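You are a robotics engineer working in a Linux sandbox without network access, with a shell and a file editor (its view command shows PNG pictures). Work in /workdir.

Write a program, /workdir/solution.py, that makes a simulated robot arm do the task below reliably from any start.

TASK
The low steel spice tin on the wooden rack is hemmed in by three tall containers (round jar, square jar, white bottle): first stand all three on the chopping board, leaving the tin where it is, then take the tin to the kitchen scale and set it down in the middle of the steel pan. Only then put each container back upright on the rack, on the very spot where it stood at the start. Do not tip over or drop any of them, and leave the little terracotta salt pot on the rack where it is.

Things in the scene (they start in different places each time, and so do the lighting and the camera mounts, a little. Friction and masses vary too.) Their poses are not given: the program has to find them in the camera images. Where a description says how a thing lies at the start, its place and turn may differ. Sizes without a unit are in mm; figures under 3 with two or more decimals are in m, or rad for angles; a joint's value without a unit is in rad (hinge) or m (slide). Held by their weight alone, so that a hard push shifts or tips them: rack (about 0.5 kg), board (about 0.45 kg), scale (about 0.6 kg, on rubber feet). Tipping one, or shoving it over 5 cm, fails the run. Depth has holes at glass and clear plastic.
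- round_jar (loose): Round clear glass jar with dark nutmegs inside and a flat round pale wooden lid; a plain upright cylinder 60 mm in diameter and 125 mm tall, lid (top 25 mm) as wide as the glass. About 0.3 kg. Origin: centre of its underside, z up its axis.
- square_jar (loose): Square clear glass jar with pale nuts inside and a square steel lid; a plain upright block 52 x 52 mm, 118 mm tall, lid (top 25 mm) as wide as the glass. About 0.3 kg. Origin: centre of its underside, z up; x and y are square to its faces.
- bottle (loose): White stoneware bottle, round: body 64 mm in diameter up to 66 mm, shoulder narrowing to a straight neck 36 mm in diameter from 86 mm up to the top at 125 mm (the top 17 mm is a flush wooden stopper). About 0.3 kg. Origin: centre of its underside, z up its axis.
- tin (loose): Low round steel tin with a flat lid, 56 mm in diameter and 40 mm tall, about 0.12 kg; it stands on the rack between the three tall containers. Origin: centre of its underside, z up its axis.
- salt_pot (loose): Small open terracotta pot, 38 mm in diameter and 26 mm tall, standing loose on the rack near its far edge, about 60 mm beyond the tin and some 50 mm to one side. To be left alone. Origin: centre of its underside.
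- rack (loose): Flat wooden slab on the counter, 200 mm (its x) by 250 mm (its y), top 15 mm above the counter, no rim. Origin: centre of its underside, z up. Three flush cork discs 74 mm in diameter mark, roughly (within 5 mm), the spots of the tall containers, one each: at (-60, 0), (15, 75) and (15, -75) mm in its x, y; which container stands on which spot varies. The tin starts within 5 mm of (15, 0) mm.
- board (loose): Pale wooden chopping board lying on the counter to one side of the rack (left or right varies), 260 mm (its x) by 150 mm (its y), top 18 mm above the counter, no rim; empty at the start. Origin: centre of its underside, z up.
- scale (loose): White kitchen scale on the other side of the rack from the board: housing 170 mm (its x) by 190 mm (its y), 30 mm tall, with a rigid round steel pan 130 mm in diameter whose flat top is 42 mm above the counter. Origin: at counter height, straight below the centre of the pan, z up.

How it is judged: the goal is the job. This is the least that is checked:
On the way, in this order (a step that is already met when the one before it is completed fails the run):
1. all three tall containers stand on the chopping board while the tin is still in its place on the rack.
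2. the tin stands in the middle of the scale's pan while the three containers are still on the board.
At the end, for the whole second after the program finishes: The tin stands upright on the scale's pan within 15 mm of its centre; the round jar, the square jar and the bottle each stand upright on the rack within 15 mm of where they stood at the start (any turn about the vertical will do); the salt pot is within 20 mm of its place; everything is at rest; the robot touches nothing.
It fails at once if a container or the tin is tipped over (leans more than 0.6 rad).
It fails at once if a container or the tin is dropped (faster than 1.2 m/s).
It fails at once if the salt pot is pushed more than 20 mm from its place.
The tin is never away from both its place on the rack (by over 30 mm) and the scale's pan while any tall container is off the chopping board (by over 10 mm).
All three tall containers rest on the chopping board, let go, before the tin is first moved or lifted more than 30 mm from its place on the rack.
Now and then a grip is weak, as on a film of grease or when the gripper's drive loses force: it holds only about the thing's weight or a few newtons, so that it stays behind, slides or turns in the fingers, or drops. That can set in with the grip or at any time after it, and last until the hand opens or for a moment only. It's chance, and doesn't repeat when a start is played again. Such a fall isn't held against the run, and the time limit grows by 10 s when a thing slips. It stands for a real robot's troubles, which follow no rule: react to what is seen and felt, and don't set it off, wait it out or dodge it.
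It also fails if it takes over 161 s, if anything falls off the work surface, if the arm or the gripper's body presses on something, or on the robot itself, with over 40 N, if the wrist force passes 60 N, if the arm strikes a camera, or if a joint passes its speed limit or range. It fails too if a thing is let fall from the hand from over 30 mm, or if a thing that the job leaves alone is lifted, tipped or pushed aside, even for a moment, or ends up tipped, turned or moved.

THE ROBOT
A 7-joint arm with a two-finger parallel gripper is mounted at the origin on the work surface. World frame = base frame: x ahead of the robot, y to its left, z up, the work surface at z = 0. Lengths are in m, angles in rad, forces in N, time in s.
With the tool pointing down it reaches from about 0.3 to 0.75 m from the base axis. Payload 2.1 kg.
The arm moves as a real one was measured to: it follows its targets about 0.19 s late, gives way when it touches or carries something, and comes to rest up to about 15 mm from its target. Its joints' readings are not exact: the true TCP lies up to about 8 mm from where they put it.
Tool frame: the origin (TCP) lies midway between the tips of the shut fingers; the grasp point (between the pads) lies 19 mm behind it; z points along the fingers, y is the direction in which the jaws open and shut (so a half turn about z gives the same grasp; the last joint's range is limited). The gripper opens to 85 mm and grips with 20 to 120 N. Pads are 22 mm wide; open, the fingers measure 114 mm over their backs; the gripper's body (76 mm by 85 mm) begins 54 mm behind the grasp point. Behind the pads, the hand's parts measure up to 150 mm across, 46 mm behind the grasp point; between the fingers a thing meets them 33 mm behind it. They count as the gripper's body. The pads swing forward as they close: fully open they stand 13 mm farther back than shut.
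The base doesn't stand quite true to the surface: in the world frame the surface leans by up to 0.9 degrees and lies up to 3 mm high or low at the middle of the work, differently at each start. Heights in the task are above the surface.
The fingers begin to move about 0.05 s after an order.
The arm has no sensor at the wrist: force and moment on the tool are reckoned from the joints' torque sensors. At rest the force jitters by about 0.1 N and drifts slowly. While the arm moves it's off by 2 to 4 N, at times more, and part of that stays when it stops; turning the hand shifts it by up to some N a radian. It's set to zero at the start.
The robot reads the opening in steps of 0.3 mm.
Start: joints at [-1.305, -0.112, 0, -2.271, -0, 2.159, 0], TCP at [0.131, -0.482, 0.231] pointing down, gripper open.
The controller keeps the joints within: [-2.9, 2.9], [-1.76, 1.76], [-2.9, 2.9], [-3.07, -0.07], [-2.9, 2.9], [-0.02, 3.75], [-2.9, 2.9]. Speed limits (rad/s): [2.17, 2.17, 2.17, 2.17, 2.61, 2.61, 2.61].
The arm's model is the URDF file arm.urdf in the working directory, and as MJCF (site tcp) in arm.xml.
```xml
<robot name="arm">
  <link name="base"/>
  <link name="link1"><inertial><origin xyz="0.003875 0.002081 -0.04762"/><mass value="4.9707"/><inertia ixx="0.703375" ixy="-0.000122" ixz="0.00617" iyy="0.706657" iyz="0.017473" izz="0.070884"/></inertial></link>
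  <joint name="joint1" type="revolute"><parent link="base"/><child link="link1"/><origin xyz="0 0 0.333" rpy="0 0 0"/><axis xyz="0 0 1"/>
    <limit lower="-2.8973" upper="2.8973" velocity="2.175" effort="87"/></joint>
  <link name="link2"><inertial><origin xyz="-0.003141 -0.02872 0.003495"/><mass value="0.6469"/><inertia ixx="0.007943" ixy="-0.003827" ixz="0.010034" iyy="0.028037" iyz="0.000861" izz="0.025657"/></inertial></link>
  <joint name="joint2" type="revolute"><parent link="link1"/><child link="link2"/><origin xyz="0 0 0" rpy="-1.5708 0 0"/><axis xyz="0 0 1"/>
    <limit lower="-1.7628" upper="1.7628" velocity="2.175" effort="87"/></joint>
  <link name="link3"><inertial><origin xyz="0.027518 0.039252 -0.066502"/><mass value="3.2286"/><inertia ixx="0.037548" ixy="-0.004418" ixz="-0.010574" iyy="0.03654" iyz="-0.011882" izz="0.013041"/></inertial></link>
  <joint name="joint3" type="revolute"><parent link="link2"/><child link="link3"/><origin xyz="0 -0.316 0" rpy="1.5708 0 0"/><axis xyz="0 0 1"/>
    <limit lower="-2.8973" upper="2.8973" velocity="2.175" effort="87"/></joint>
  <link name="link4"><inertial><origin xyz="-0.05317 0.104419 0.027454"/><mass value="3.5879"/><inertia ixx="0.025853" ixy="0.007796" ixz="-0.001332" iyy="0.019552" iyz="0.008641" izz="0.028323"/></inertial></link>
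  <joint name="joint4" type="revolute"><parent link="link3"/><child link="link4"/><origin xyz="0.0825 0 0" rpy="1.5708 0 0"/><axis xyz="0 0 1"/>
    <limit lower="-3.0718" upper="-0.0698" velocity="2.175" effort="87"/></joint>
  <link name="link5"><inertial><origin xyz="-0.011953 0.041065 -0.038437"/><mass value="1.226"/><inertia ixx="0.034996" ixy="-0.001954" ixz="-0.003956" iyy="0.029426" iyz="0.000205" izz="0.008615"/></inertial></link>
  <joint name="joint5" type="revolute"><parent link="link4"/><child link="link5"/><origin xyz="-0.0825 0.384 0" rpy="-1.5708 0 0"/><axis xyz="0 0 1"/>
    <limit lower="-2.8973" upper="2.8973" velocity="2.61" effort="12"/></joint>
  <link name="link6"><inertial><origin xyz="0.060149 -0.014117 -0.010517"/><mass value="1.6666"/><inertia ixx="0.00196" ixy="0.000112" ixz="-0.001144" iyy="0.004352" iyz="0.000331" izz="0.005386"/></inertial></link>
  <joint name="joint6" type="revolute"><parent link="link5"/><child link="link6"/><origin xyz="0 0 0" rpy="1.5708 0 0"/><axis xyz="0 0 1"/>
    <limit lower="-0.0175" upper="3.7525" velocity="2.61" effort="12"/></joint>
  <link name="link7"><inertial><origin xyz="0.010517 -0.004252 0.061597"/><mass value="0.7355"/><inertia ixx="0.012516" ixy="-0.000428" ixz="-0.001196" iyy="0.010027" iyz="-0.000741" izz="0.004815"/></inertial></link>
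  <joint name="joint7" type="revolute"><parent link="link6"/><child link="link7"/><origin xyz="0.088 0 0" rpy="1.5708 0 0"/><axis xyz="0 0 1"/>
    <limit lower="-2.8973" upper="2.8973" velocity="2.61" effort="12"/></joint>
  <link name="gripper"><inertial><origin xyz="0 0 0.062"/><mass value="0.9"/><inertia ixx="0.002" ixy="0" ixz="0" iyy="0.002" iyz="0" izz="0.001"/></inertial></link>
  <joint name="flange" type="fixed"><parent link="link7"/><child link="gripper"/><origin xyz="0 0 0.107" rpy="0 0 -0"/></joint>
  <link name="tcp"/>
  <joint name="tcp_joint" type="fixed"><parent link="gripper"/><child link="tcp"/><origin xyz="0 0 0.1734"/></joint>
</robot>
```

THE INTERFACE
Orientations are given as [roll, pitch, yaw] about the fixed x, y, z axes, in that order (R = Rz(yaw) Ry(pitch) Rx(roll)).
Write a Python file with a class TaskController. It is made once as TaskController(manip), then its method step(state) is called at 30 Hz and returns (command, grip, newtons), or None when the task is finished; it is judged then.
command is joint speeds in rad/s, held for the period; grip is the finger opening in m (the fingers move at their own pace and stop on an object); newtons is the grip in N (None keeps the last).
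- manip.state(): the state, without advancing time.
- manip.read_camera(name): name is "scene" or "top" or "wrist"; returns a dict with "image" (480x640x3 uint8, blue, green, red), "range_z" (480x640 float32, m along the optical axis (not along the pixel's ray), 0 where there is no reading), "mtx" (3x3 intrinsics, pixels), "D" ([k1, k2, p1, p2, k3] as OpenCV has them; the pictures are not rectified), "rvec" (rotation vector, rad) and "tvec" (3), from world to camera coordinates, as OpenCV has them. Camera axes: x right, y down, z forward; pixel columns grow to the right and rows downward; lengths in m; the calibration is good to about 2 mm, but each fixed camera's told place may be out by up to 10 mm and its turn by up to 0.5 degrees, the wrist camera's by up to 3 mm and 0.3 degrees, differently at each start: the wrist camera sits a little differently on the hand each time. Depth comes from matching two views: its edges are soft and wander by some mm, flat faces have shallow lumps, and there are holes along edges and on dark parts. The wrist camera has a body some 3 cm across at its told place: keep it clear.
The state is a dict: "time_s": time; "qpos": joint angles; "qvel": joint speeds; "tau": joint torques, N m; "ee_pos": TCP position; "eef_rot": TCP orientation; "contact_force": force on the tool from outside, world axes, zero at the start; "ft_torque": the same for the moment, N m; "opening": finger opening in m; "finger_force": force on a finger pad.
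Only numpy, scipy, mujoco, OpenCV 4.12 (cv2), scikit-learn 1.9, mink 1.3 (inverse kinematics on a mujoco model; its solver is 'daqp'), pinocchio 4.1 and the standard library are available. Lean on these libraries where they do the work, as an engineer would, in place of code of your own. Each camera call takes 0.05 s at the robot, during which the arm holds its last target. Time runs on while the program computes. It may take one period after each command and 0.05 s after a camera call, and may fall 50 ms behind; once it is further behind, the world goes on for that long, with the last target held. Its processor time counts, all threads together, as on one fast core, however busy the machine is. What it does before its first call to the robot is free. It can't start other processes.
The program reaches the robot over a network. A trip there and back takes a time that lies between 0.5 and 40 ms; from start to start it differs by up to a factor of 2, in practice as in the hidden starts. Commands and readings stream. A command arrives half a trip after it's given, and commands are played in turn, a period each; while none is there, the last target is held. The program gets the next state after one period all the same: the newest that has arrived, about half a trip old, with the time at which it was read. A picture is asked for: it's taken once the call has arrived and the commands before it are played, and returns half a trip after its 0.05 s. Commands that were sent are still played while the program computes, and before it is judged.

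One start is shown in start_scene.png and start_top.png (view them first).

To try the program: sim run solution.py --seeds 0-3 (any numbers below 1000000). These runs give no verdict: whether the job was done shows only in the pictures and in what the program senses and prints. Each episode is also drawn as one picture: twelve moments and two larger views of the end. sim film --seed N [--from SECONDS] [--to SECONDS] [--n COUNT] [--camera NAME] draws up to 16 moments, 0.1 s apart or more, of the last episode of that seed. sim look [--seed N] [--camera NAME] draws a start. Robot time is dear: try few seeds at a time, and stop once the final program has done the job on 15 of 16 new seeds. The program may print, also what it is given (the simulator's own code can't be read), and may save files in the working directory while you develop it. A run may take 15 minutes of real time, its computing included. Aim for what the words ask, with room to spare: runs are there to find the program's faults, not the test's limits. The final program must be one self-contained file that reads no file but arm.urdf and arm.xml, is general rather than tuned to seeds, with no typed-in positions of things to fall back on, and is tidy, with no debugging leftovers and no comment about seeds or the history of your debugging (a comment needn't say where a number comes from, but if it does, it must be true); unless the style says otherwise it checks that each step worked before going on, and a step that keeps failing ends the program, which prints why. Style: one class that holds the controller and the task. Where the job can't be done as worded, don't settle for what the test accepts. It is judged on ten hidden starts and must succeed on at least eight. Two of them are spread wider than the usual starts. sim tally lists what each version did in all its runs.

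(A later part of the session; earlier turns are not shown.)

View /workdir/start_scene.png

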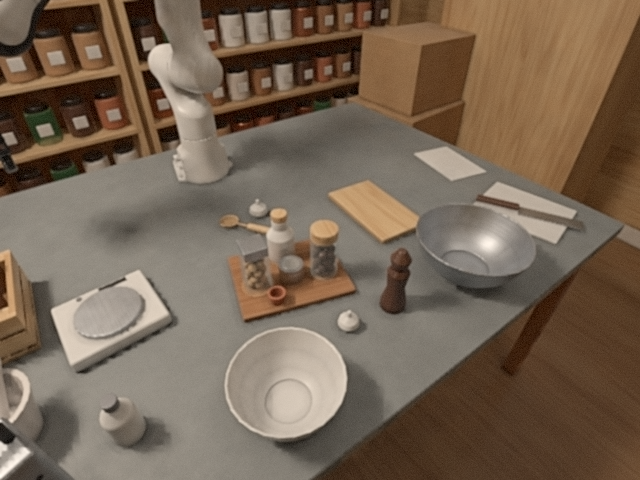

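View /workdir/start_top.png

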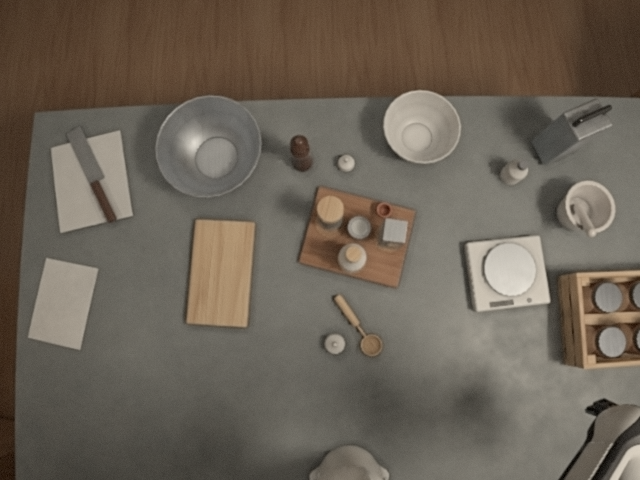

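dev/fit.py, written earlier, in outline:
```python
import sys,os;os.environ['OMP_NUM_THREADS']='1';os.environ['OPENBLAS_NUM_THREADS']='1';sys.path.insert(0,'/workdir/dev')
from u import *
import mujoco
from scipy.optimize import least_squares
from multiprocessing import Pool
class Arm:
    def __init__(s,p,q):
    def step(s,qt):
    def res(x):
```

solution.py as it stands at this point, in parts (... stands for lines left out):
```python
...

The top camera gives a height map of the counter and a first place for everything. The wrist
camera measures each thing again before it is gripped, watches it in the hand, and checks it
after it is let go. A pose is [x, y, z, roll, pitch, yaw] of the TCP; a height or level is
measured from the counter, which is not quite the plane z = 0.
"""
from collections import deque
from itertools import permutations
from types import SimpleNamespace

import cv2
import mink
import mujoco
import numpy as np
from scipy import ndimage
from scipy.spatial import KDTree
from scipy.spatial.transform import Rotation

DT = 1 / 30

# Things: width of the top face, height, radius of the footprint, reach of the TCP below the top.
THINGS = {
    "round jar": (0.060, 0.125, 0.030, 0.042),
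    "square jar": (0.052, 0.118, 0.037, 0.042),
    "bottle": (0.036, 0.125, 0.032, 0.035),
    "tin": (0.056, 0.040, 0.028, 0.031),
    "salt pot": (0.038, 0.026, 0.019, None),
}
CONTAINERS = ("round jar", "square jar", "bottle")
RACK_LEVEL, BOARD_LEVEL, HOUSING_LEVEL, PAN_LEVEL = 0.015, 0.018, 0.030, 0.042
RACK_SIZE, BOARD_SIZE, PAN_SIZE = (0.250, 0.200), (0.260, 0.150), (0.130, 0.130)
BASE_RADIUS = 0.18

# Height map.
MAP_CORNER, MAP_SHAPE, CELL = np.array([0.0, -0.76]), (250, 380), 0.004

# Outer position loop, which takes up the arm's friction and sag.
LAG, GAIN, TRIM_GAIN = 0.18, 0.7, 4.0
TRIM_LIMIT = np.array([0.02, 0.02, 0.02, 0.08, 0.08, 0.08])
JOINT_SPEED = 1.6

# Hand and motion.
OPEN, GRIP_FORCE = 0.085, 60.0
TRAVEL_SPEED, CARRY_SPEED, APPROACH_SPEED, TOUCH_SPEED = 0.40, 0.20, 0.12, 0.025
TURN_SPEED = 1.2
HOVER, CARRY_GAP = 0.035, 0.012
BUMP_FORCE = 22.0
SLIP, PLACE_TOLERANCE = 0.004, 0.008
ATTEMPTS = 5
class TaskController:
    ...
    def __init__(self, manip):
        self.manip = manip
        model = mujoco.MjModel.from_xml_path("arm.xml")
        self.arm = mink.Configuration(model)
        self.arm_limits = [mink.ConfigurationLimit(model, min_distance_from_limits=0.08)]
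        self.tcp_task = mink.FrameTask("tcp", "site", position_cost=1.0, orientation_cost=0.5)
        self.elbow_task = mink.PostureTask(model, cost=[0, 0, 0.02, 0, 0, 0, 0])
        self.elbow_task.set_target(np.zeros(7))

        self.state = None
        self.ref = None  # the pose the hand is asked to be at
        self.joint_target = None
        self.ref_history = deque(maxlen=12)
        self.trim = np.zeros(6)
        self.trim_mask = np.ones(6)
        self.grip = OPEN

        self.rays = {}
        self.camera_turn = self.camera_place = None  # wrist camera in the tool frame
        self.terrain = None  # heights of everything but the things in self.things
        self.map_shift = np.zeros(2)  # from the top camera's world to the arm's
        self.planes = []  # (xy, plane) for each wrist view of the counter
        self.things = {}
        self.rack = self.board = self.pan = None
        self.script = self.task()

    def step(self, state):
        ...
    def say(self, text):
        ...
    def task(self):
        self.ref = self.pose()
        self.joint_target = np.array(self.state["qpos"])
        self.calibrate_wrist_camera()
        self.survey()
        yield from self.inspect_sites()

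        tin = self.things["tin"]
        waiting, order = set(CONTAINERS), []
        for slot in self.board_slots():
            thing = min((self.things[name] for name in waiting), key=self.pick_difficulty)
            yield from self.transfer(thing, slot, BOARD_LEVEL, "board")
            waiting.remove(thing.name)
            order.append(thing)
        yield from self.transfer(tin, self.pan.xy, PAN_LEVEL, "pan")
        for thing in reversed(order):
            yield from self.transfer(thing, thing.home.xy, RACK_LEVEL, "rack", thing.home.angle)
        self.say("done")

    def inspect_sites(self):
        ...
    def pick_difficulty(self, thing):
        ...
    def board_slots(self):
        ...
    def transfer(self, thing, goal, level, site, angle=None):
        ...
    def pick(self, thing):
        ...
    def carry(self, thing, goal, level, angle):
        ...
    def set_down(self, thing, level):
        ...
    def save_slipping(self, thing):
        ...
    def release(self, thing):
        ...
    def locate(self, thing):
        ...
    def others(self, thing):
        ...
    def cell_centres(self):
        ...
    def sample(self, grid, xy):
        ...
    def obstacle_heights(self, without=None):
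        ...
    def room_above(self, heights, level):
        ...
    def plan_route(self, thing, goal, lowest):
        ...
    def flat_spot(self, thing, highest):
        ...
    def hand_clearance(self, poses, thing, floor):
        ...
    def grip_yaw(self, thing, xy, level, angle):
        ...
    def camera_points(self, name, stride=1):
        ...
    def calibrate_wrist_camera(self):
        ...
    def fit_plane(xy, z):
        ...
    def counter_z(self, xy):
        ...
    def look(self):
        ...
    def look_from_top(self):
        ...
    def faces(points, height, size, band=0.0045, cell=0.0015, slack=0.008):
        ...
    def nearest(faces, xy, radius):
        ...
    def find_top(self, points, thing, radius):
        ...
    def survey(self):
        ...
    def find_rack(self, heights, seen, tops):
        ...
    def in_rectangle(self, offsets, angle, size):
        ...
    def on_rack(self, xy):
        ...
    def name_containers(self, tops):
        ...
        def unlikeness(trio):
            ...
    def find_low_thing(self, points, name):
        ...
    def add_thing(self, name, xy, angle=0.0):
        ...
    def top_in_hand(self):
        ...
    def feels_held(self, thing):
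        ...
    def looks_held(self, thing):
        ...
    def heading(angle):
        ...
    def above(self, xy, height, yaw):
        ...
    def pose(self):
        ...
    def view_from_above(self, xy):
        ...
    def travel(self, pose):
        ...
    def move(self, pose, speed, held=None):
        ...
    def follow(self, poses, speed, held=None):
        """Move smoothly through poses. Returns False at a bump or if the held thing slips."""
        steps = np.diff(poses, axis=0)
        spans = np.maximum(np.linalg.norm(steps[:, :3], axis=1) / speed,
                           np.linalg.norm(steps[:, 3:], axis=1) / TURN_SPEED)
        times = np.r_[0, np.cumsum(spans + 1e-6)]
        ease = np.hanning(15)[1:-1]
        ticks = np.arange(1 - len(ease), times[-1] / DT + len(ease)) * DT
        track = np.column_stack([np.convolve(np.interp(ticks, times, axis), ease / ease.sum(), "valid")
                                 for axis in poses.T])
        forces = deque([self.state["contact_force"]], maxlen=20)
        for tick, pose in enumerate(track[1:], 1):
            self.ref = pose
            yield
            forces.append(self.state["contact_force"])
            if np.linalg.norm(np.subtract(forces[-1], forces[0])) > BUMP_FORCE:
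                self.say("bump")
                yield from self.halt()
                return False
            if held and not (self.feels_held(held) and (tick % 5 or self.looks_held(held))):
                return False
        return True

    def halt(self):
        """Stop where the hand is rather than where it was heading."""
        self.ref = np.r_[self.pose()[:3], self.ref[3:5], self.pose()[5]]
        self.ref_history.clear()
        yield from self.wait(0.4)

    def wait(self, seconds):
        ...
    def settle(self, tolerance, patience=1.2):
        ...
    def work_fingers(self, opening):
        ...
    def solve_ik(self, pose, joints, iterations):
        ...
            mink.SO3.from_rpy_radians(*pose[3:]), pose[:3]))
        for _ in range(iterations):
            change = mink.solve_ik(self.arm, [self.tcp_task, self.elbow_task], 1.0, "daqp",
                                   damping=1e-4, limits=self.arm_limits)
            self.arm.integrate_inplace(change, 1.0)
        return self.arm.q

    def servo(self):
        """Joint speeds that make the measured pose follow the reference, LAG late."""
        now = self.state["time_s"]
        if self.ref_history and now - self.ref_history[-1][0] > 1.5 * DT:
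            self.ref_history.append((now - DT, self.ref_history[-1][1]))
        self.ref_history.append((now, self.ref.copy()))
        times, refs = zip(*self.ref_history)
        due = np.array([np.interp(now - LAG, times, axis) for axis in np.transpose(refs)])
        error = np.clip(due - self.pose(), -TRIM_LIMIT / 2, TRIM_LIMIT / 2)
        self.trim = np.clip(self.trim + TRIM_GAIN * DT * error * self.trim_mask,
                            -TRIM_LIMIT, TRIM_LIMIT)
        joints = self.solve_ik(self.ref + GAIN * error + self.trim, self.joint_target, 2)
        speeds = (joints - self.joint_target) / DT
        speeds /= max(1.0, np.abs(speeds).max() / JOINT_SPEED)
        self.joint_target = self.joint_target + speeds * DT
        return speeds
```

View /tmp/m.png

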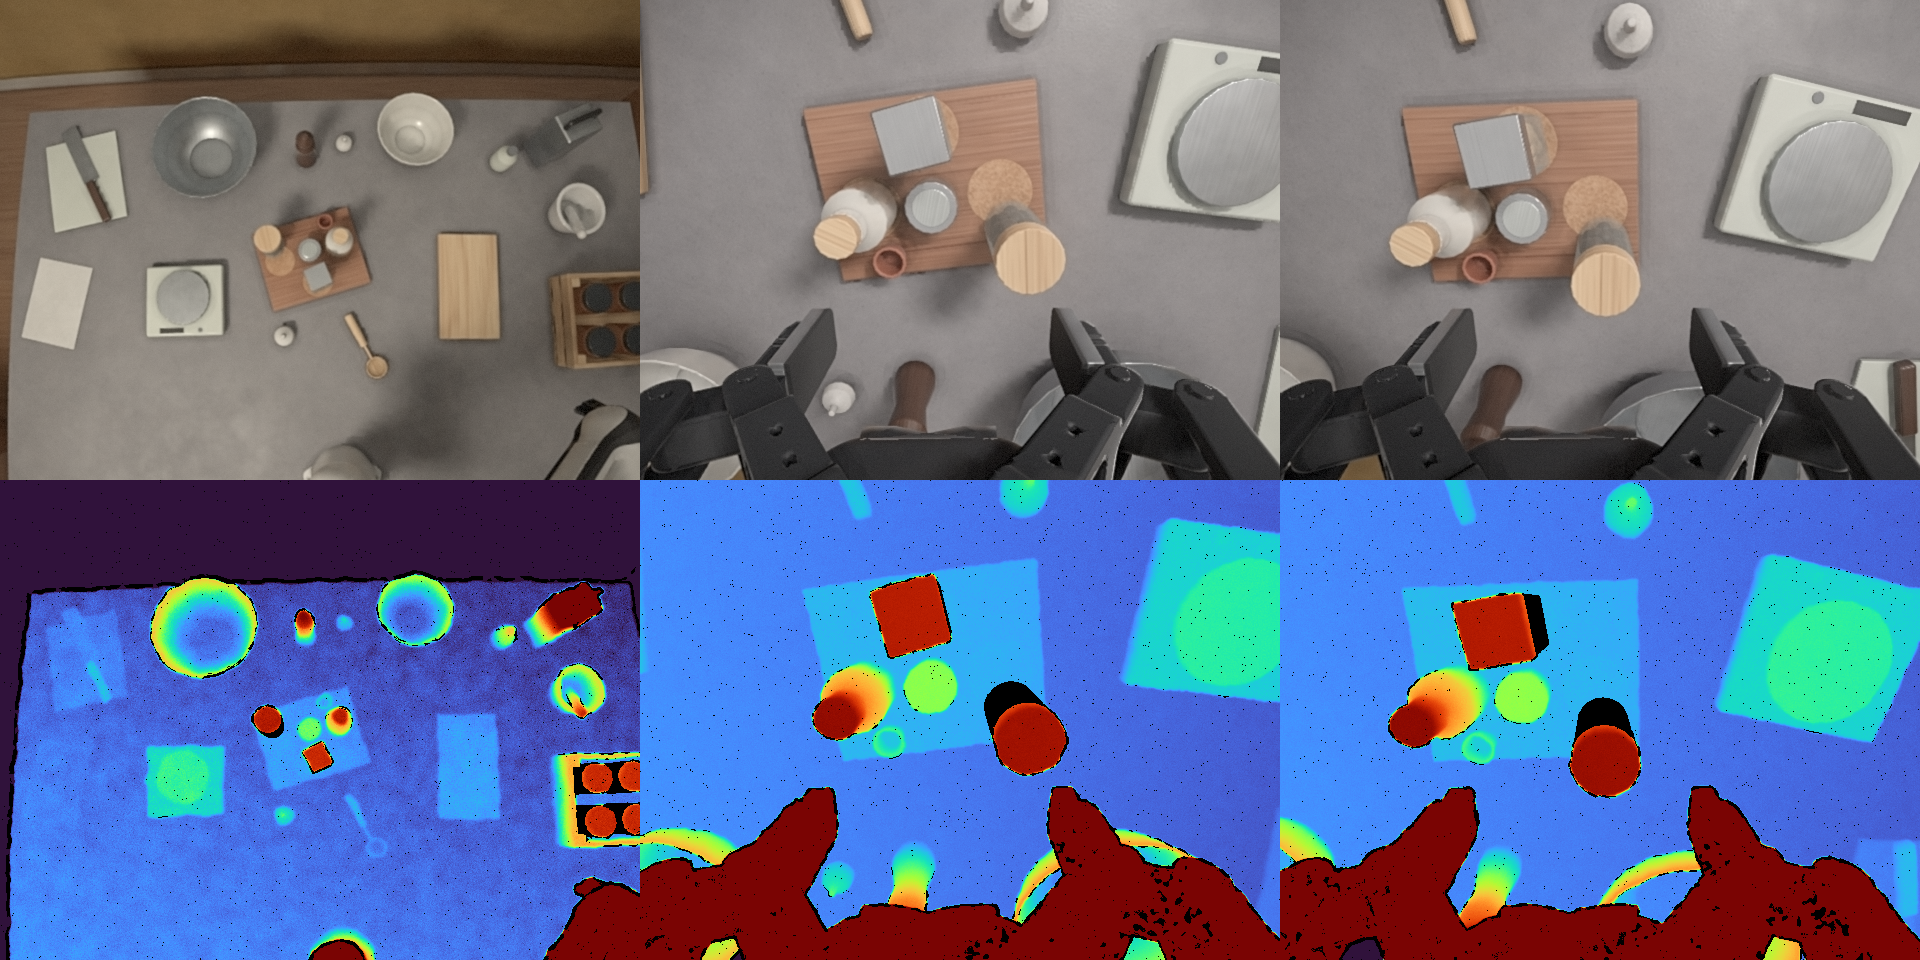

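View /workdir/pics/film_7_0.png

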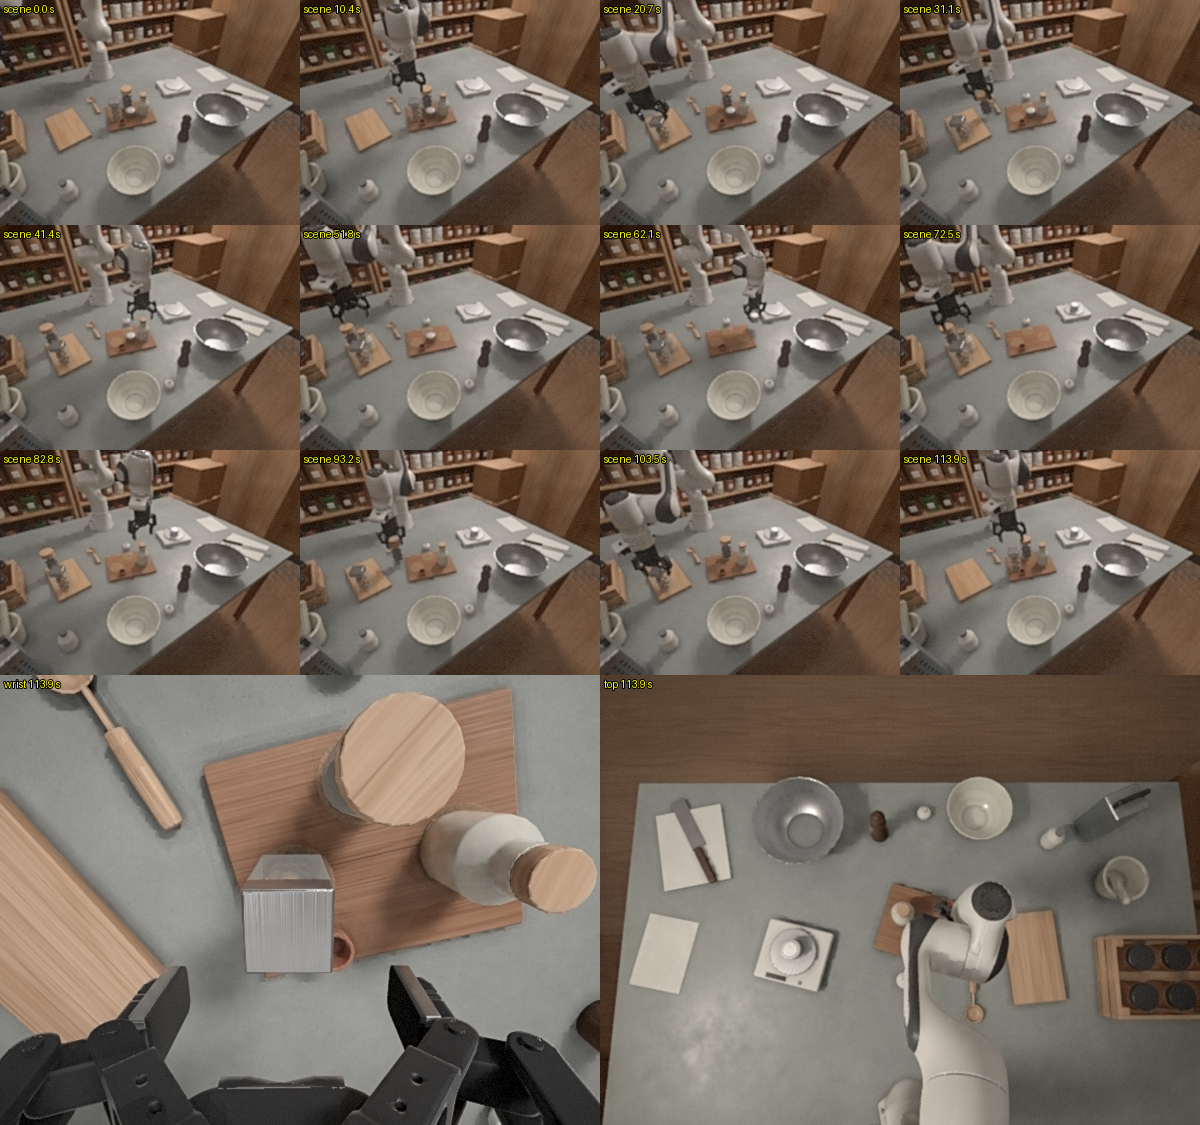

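```bash
cd /workdir; cat > dev/fit2.py <<'E'
import sys;sys.path[:0]=['/workdir/dev','/workdir']
from fit import *
import solution as S
d=pickle.load(open('dev/logs/4a838.pkl','rb'));c=S.TaskController(None);c.joint_target=d['L'][0][0]['qpos'].copy();rows=[]
for st,ref,tr,ph in d['L']:
    c.state=st;c.ref=ref;c.trim=tr.copy();c.trim_mask[:]=0;c.servo();rows.append((st['time_s'],st['qpos'],c.joint_target.copy(),ph))
L,_=pickle.load(open('dev/p1.pkl','rb'))
segs=[[(l[0]['time_s'],l[0]['qpos'],l[1]) for l in L],[r for r in rows if r[0]<13.7],[r for r in rows if 20.1<r[0]<27.6],[r for r in rows if 35<r[0]<41.5]]
segs=[[np.array([r[i] for r in s]) for i in range(3)] for s in segs];pickle.dump(segs,open('dev/segs.pkl','wb'))
P0=np.r_[p0,.03];P0[25]=.03
def res(x):
    p=P0*np.exp(x);out=[]
    for T,Q,QT in segs:
        ts=np.arange(T[0],T[-1],1/300);a=Arm(p,Q[0])
        TT=np.c_[T,T+.0332].ravel();QQ=np.stack([np.r_[QT[:1],QT[:-1]],QT],1).reshape(-1,7)
        qt=np.stack([np.interp(ts-p[25],TT,QQ[:,j]) for j in range(7)],1);o=[];f=qt[0].copy();al=1-np.exp(-1/300/p[26])
        for q in qt:o.append(a.d.qpos.copy());f+=al*(q-f);a.step(f)
        o=np.array(o);out.append((np.stack([np.interp(T,ts,o[:,j]) for j in range(7)],1)-Q).ravel()*1e3)
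    return np.concatenate(out+[x*15])
with Pool(4) as P:
    def jac(x):
        r=P.map(res,[x]+[x+e*.02 for e in np.eye(len(x))]);return (np.array(r[1:])-r[0]).T/.02
    r=least_squares(res,np.zeros(27),jac,max_nfev=30)
p=P0*np.exp(r.x);print(p[:21].reshape(3,7),p[21:],r.fun[:-27].reshape(-1,7).std(0));np.save('dev/par2.npy',p)
E
time python dev/fit2.py
```

```text
[[ 58.5836  46.5629  61.7422  19.306  128.3874  48.92    21.2191]
 [  8.3659   8.7492   6.5004   5.1902   4.312    4.3019   2.6918]
 [  1.0701   1.048    0.7978   0.6872   3.2672   1.3653   0.5937]] [275.7824  19.6503  21.1725   2.7403   0.0503   0.0148] [1.7862 2.5322 1.5097 2.646  1.0395 2.2815 1.553 ]

real	0m34.130s
user	1m35.306s
sys	0m0.722s
```

```bash
cd /workdir; python - <<'E'
s=open('solution.py').read()
a=s.index('# Outer position loop');b=s.index('JOINT_SPEED =')
s=s[:a]+'''# The arm as springs, dampers and dry friction between its targets and its joints.
JOINT_STIFFNESS = np.diag([55.0, 45, 60, 20, 60, 45, 20])
JOINT_DAMPING = np.diag([8.0, 8.5, 6.5, 5.2, 4.3, 4.2, 2.6])
JOINT_FRICTION = np.array([1.0, 1.0, 0.8, 0.7, 1.3, 1.3, 0.55])
TOOL_STIFFNESS = np.diag([275.0] * 3 + [20.0] * 3)
TOOL_DAMPING = np.diag([21.0] * 3 + [2.7] * 3)

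# Outer position loop, which takes up what that model misses.
LAG, GAIN, TRIM_GAIN = 0.08, 0.5, 3.0
FFG, FV = 1.0, 0.02
TRIM_LIMIT = np.array([0.02, 0.02, 0.02, 0.08, 0.08, 0.08])
ERROR_LIMIT = TRIM_LIMIT / 4
EASE_TIME = 0.6
'''+s[b:]
a=s.index('        ease = np.hanning');b=s.index('    def halt(')
s=s[:a]+'''        ease = np.hanning(round(EASE_TIME / DT) + 1)
        ticks = np.arange(1 - len(ease), times[-1] / DT + len(ease)) * DT
        track = np.column_stack([np.convolve(np.interp(ticks, times, axis), ease / ease.sum(), "valid")
                                 for axis in poses.T])
        track = CubicSpline(DT * np.arange(len(track)), track, bc_type="clamped")
        forces = deque([self.state["contact_force"]], maxlen=20)
        start = self.state["time_s"] - 2 * DT
        for tick in count(1):
            elapsed = self.state["time_s"] - start
            if elapsed >= track.x[-1]:
                self.rest_at(poses[-1])
                return True
            self.ref, self.ref_speed, self.ref_accel = (track(elapsed, order) for order in range(3))
            yield
            forces.append(self.state["contact_force"])
            bumped = np.linalg.norm(np.subtract(forces[-1], forces[0])) > BUMP_FORCE
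            if bumped:
                self.say("bump")
            if bumped or held and not (self.feels_held(held) and (tick % 5 or self.looks_held(held))):
                yield from self.halt()
                return False

    def rest_at(self, pose):
        self.ref, self.ref_speed, self.ref_accel = pose.copy(), np.zeros(6), np.zeros(6)

'''+s[b:]
s=s.replace("self.ref = np.r_[self.pose()[:3], self.ref[3:5], self.pose()[5]]","self.rest_at(np.r_[self.pose()[:3], self.ref[3:5], self.pose()[5]])")
s=s.replace('''        self.ref = self.pose()
        self.joint_target = np.array''','''        self.rest_at(self.pose())
        self.joints = self.joint_target = np.array''')
s=s.replace('''        self.ref = None  # the pose the hand is asked to be at
        self.joint_target = None
''','''        self.ref = self.ref_speed = self.ref_accel = None  # how the hand is asked to move
        self.joints = self.joint_target = None  # without and with the feedforward
        self.load = 0.0
''')
s=s.replace("import permutations","import count, permutations").replace("from scipy.spatial import KD","from scipy.interpolate import CubicSpline\nfrom scipy.spatial import KD")
a=s.index('    def servo(')
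s=s[:a]+'''    def feedforward(self):
        """How far the joint targets must lead to overcome inertia, drag, friction and the load."""
        model, data = self.arm.model, self.arm.data
        jacobian = np.zeros((6, 7))
        mujoco.mj_jacSite(model, data, jacobian[:3], jacobian[3:], model.site("tcp").id)
        to_twist = np.eye(6)
        to_twist[3:, 3:] = Rotation.from_euler("z", self.ref[5]).as_matrix()
        to_joints = np.linalg.pinv(jacobian * [1, 1, 0, 1, 1, 1, 1], rcond=0.01) @ to_twist
        speed = to_joints @ self.ref_speed
        torque = (self.arm.get_inertia_matrix() @ to_joints @ self.ref_accel
                  + (JOINT_DAMPING + jacobian.T @ TOOL_DAMPING @ jacobian) @ speed
                  + FFG * JOINT_FRICTION * np.tanh(speed / FV) + jacobian[2] * self.load)
        return np.linalg.solve(JOINT_STIFFNESS + jacobian.T @ TOOL_STIFFNESS @ jacobian, torque)

    def servo(self):
        """Joint speeds that make the measured pose follow the reference, LAG late."""
        now = self.state["time_s"]
        self.ref_history.append((now, self.ref.copy()))
        times, refs = zip(*self.ref_history)
        due = np.array([np.interp(now - LAG, times, axis) for axis in np.transpose(refs)])
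        error = np.clip(due - self.pose(), -ERROR_LIMIT, ERROR_LIMIT)
        self.trim = np.clip(self.trim + TRIM_GAIN * DT * error * self.trim_mask,
                            -TRIM_LIMIT, TRIM_LIMIT)
        self.joints = self.solve_ik(self.ref + GAIN * error + self.trim, self.joints, 2)
        speeds = (self.joints + self.feedforward() - self.joint_target) / DT
        speeds /= max(1.0, np.abs(speeds).max() / JOINT_SPEED)
        self.joint_target = self.joint_target + speeds * DT
        return speeds
'''
open('solution.py','w').write(s)
E
cat > dev/tune2.py <<'E'
import sys;sys.path[:0]=['/workdir/dev','/workdir']
from fit import *
import solution as S
p_=np.load('dev/par2.npy');p_[4]=45;p_[18]=1.3
def trial(a,dl,gap,sc):
    for k,v in a.items(): setattr(S,k,v)
    p=p_.copy();p[:25]*=np.exp(np.random.RandomState(sc).randn(25)*.12*(sc>0))
    q0=np.array([-1.305,-.112,0,-2.271,0,2.159,0]);A=Arm(p,q0);T=[0.];QT=[q0.copy()];t=[0.];f=q0.copy();out={}
    def adv(dt):
        for _ in range(round(dt*300)):
            t[0]+=1/300;u=t[0]-dl;i=len(T)-1
            while i>0 and T[i]>u:i-=1
            q=QT[i] if i==len(T)-1 or u<0 else QT[i]+(QT[i+1]-QT[i])*(u-T[i])/max(T[i+1]-T[i],1e-9)
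            f[:]+=.2*(q-f);A.step(f)
    def st(): return dict(time_s=t[0],qpos=A.d.qpos.copy(),ee_pos=A.d.site_xpos[0].copy(),eef_rot=Rot.from_matrix(A.d.site_xmat[0].reshape(3,3)).as_euler('xyz'),contact_force=np.zeros(3))
    c=S.TaskController(None);c.feels_held=lambda h:True
    def lh(h): adv(gap);c.state=st();return True
    c.looks_held=lh
    def seg(name,x,v,tol,held=None):
        a=c.ref[:3].copy();x=np.r_[x[:3],np.pi,0,x[3]];u=(x[:3]-a)/np.linalg.norm(x[:3]-a);X=[]
        for _ in c.move(x,v,held):X.append(c.pose()[:3]);yield
        t0=t[0]
        for _ in c.settle(tol):X.append(c.pose()[:3]);yield
        X=np.array(X)-x[:3];out[name]=(np.linalg.norm(X-np.outer(X@u,u),axis=1).max()*1e3,(X@u).max()*1e3,t[0]-t0)
    def sc_():
        c.rest_at(c.pose());c.joints=c.joint_target=q0.copy()
        yield from seg('trav',[.52,-.1,.175,-.4],.4,.004)
        yield from seg('al',[.516,-.097,.15,-.4],.12,.003)
        yield from seg('down',[.516,-.097,.098,-.4],.12,.0012)
        c.load=3;A.F[2]=-3.4
        yield from seg('lift',[.516,-.097,.113,-.4],.12,.003,1)
        yield from seg('carry',[.4,-.39,.113,-.2],.15,.0015,1)
    c.script=sc_()
    while 1:
        r=c.step(st())
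        if r is None:break
        T.extend([t[0],t[0]+1/30]);QT.extend([QT[-1],QT[-1]+r[0]/30]);adv(1/30)
    return np.array(list(out.values()))
def run(a):
    R=np.array([trial(a,*x) for x in((.05,.06,0),(.05,.06,1),(.085,.1,2),(.07,.08,3))])
    return str(list(a.values()))+' '+' | '.join('%.1f %.1f %.2f'%(*R[:,i,:2].max(0),R[:,i,2].mean()) for i in range(5))
with Pool(4) as P: print('\n'.join(P.map(run,[dict(LAG=L,GAIN=g,TRIM_GAIN=k,FFG=f,FV=v) for L in(.07,.10) for g,k in((0.2,2),(.5,2),(.5,3.5),(.8,3)) for f,v in((1,.02),(.7,.02),(.7,.05))])))
E
time python dev/tune2.py
```

```text
[0.07, 0.2, 2, 1, 0.02] 6.5 17.8 1.02 | 7.5 0.0 0.77 | 4.3 5.2 1.12 | 5.0 5.6 0.73 | 4.8 9.1 1.20
[0.07, 0.2, 2, 0.7, 0.02] 6.5 16.9 1.10 | 8.2 0.0 0.72 | 4.1 5.1 1.20 | 4.2 3.9 0.46 | 4.1 9.3 1.20
[0.07, 0.2, 2, 0.7, 0.05] 6.7 16.5 1.12 | 8.3 0.2 0.65 | 4.4 5.3 1.17 | 4.1 3.7 0.49 | 5.1 9.0 1.07
[0.07, 0.5, 2, 1, 0.02] 5.6 16.0 0.89 | 5.5 0.9 0.10 | 2.9 5.1 0.92 | 4.4 5.8 0.46 | 3.6 7.9 1.20
[0.07, 0.5, 2, 0.7, 0.02] 5.5 15.6 1.02 | 6.6 -0.2 0.71 | 3.5 4.9 0.97 | 4.0 3.9 0.41 | 3.2 7.6 0.92
[0.07, 0.5, 2, 0.7, 0.05] 5.5 15.3 1.02 | 6.7 -0.2 0.62 | 3.3 5.2 0.92 | 4.1 3.8 0.57 | 3.8 7.5 0.92
[0.07, 0.5, 3.5, 1, 0.02] 6.2 17.7 0.59 | 4.8 3.0 0.30 | 4.4 7.8 0.95 | 4.0 6.4 0.51 | 4.9 9.0 0.98
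[0.07, 0.5, 3.5, 0.7, 0.02] 6.8 18.4 0.71 | 4.8 2.9 0.31 | 3.7 7.8 1.08 | 3.4 5.3 0.27 | 4.2 8.6 1.13
[0.07, 0.5, 3.5, 0.7, 0.05] 6.7 18.1 0.72 | 5.3 2.2 0.31 | 4.0 7.5 0.97 | 3.2 5.6 0.32 | 4.4 9.1 0.81
[0.07, 0.8, 3, 1, 0.02] 5.8 14.8 0.56 | 3.8 3.8 0.14 | 2.7 6.2 0.64 | 3.5 6.1 0.19 | 3.4 7.8 1.08
[0.07, 0.8, 3, 0.7, 0.02] 6.1 15.8 0.68 | 3.9 3.0 0.19 | 2.8 6.1 0.60 | 2.6 5.1 0.28 | 3.8 7.3 1.12
[0.07, 0.8, 3, 0.7, 0.05] 5.8 15.4 0.68 | 3.9 2.8 0.23 | 3.0 6.3 0.86 | 3.4 5.5 0.34 | 3.6 7.3 1.08
[0.1, 0.2, 2, 1, 0.02] 6.0 9.0 0.58 | 4.6 0.2 0.56 | 4.6 2.5 0.73 | 4.4 4.1 0.43 | 3.6 5.1 0.84
[0.1, 0.2, 2, 0.7, 0.02] 6.0 8.9 0.69 | 5.3 -0.1 0.50 | 4.0 2.8 0.60 | 1.9 2.0 0.34 | 3.9 5.1 0.78
[0.1, 0.2, 2, 0.7, 0.05] 6.0 8.6 0.66 | 5.2 0.4 0.47 | 4.9 3.3 0.58 | 2.1 1.2 0.32 | 4.4 4.5 0.78
[0.1, 0.5, 2, 1, 0.02] 4.8 7.2 0.35 | 3.9 0.0 0.07 | 2.8 2.1 0.52 | 3.4 3.8 0.27 | 3.4 4.5 0.83
[0.1, 0.5, 2, 0.7, 0.02] 5.0 7.1 0.38 | 3.7 0.2 0.28 | 3.7 2.1 0.35 | 2.4 2.1 0.20 | 3.7 4.3 0.77
[0.1, 0.5, 2, 0.7, 0.05] 5.1 6.8 0.33 | 3.9 0.1 0.26 | 4.0 2.4 0.42 | 2.6 1.6 0.32 | 4.4 3.8 0.49
[0.1, 0.5, 3.5, 1, 0.02] 5.6 6.5 0.23 | 4.1 1.1 0.14 | 4.1 3.2 0.67 | 4.1 4.0 0.27 | 4.1 5.1 0.57
[0.1, 0.5, 3.5, 0.7, 0.02] 6.1 7.3 0.36 | 4.4 1.8 0.30 | 3.4 3.3 0.31 | 3.6 3.3 0.24 | 3.8 5.5 0.58
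[0.1, 0.5, 3.5, 0.7, 0.05] 5.9 6.9 0.25 | 4.4 1.7 0.25 | 4.7 3.3 0.52 | 2.8 1.9 0.22 | 3.7 5.2 0.52
[0.1, 0.8, 3, 1, 0.02] 4.9 5.4 0.21 | 3.5 1.3 0.12 | 3.0 3.6 0.33 | 2.6 4.5 0.09 | 2.8 3.3 0.52
[0.1, 0.8, 3, 0.7, 0.02] 4.7 5.4 0.21 | 3.5 2.2 0.13 | 2.9 4.1 0.35 | 3.2 3.6 0.17 | 2.9 2.9 0.64
[0.1, 0.8, 3, 0.7, 0.05] 4.6 5.1 0.20 | 3.6 1.5 0.12 | 3.6 3.0 0.32 | 3.2 2.5 0.26 | 3.7 2.6 0.68

real	0m6.032s
user	0m21.427s
sys	0m0.229s
```

```bash
cd /workdir; python - <<'E'
s=open('solution.py').read()
s=s.replace('''        due = np.array([np.interp(now - LAG, times, axis) for axis in np.transpose(refs)])
        error = np.clip(due - self.pose(), -ERROR_LIMIT, ERROR_LIMIT)
''','''        due = np.column_stack([np.interp(now - LAGS, times, axis) for axis in np.transpose(refs)])
        errors = due - self.pose()
        error = errors[np.argmin(np.linalg.norm(errors / ERROR_LIMIT, axis=1))]
        error = np.clip(error, -ERROR_LIMIT, ERROR_LIMIT)
''').replace("follow the reference, LAG late.","follow the reference, late by any of LAGS.")
s=s.replace("LAG, GAIN, TRIM_GAIN = 0.08, 0.5, 3.0","LAGS, GAIN, TRIM_GAIN = np.linspace(0.085, 0.15, 27), 0.7, 3.0")
open('solution.py','w').write(s)
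s=open('dev/tune2.py').read()
s=s[:s.index('with Pool')]+"with Pool(4) as P: print('\\n'.join(P.map(run,[dict(EASE_TIME=L,GAIN=g,TRIM_GAIN=k,FFG=f,FV=v) for L in(.6,.8) for g,k in((.5,2),(.5,3.5),(.8,2),(.8,3.5)) for f,v in((1,.02),(.75,.02),(.9,.04))])))"
open('dev/tune2.py','w').write(s)
E
python dev/tune2.py
```

```text
[0.6, 0.5, 2, 1, 0.02] 5.3 0.4 0.17 | 3.4 -0.6 0.21 | 2.1 0.3 0.07 | 1.7 -0.2 0.07 | 2.6 -0.9 0.90
[0.6, 0.5, 2, 0.75, 0.02] 5.1 -0.8 0.13 | 3.6 -1.3 0.13 | 1.7 0.1 0.07 | 2.1 -2.0 0.30 | 3.3 -1.3 1.13
[0.6, 0.5, 2, 0.9, 0.04] 4.9 -0.2 0.13 | 3.5 -1.1 0.13 | 2.0 0.4 0.07 | 1.5 -0.9 0.21 | 2.9 -1.3 1.14
[0.6, 0.5, 3.5, 1, 0.02] 5.9 0.4 0.14 | 3.9 -0.8 0.13 | 2.3 1.0 0.36 | 3.5 4.0 0.19 | 4.2 0.0 0.33
[0.6, 0.5, 3.5, 0.75, 0.02] 6.2 0.5 0.14 | 3.6 -1.1 0.12 | 1.5 1.2 0.35 | 2.7 2.2 0.30 | 3.7 -0.3 0.33
[0.6, 0.5, 3.5, 0.9, 0.04] 5.8 -0.3 0.13 | 3.5 -0.6 0.13 | 2.5 0.8 0.07 | 1.8 -0.1 0.16 | 3.2 -0.7 0.41
[0.6, 0.8, 2, 1, 0.02] 4.6 0.4 0.12 | 3.3 -0.3 0.07 | 1.8 0.3 0.07 | 1.9 -0.1 0.07 | 1.7 -1.3 1.07
[0.6, 0.8, 2, 0.75, 0.02] 4.1 -0.8 0.10 | 3.2 -0.6 0.07 | 1.7 -0.3 0.09 | 2.2 -1.6 0.21 | 2.9 -1.4 1.03
[0.6, 0.8, 2, 0.9, 0.04] 4.1 -0.3 0.10 | 3.4 -0.9 0.07 | 2.1 0.1 0.09 | 2.0 -0.5 0.17 | 2.9 -1.4 1.03
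[0.6, 0.8, 3.5, 1, 0.02] 5.1 0.5 0.12 | 3.4 -0.1 0.09 | 1.6 0.9 0.07 | 1.7 0.6 0.07 | 2.4 -0.7 0.57
[0.6, 0.8, 3.5, 0.75, 0.02] 4.9 -0.7 0.10 | 3.3 -0.3 0.08 | 1.3 0.3 0.07 | 2.0 -1.0 0.12 | 3.4 -1.3 0.45
[0.6, 0.8, 3.5, 0.9, 0.04] 4.7 -0.2 0.10 | 3.5 -0.4 0.10 | 2.0 0.6 0.07 | 2.7 0.6 0.13 | 3.1 -1.1 0.49
[0.8, 0.5, 2, 1, 0.02] 4.6 0.3 0.17 | 3.2 -1.0 0.22 | 1.6 0.9 0.07 | 1.4 -0.6 0.07 | 2.1 -1.4 1.10
[0.8, 0.5, 2, 0.75, 0.02] 4.9 -0.8 0.13 | 3.1 -0.7 0.15 | 1.4 0.3 0.07 | 2.4 -2.1 0.18 | 2.8 -1.3 1.04
[0.8, 0.5, 2, 0.9, 0.04] 4.4 -0.7 0.13 | 3.1 -1.1 0.17 | 1.6 0.2 0.07 | 2.1 -1.5 0.18 | 2.9 -1.3 1.08
[0.8, 0.5, 3.5, 1, 0.02] 5.1 -0.1 0.13 | 4.0 -0.7 0.13 | 1.6 0.6 0.07 | 1.6 0.2 0.07 | 2.6 -0.8 0.46
[0.8, 0.5, 3.5, 0.75, 0.02] 5.5 -0.5 0.13 | 3.9 0.0 0.07 | 1.2 1.2 0.07 | 2.5 -1.2 0.12 | 3.6 -0.6 0.37
[0.8, 0.5, 3.5, 0.9, 0.04] 5.1 -0.6 0.12 | 3.4 -0.3 0.09 | 2.4 0.6 0.07 | 2.1 -0.6 0.13 | 3.4 -0.7 0.58
[0.8, 0.8, 2, 1, 0.02] 3.8 0.0 0.07 | 3.4 -0.8 0.07 | 1.6 0.2 0.07 | 1.6 -0.8 0.07 | 1.9 -1.3 1.06
[0.8, 0.8, 2, 0.75, 0.02] 4.1 -1.1 0.07 | 3.5 -0.4 0.07 | 1.7 -0.1 0.07 | 2.5 -2.1 0.12 | 2.9 -1.4 1.02
[0.8, 0.8, 2, 0.9, 0.04] 3.6 -0.8 0.09 | 3.4 -0.6 0.08 | 1.7 0.1 0.07 | 2.4 -1.6 0.11 | 2.9 -1.4 1.06
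[0.8, 0.8, 3.5, 1, 0.02] 4.1 0.1 0.10 | 3.5 -0.6 0.07 | 1.4 0.8 0.07 | 1.7 -0.1 0.07 | 2.0 -0.9 0.58
[0.8, 0.8, 3.5, 0.75, 0.02] 4.1 -1.0 0.07 | 3.6 0.1 0.07 | 1.2 0.9 0.07 | 2.5 -1.8 0.08 | 2.7 -0.9 0.58
[0.8, 0.8, 3.5, 0.9, 0.04] 3.9 -0.8 0.09 | 3.5 -0.1 0.07 | 1.5 0.7 0.07 | 2.4 -0.9 0.09 | 2.9 -1.2 0.52
```

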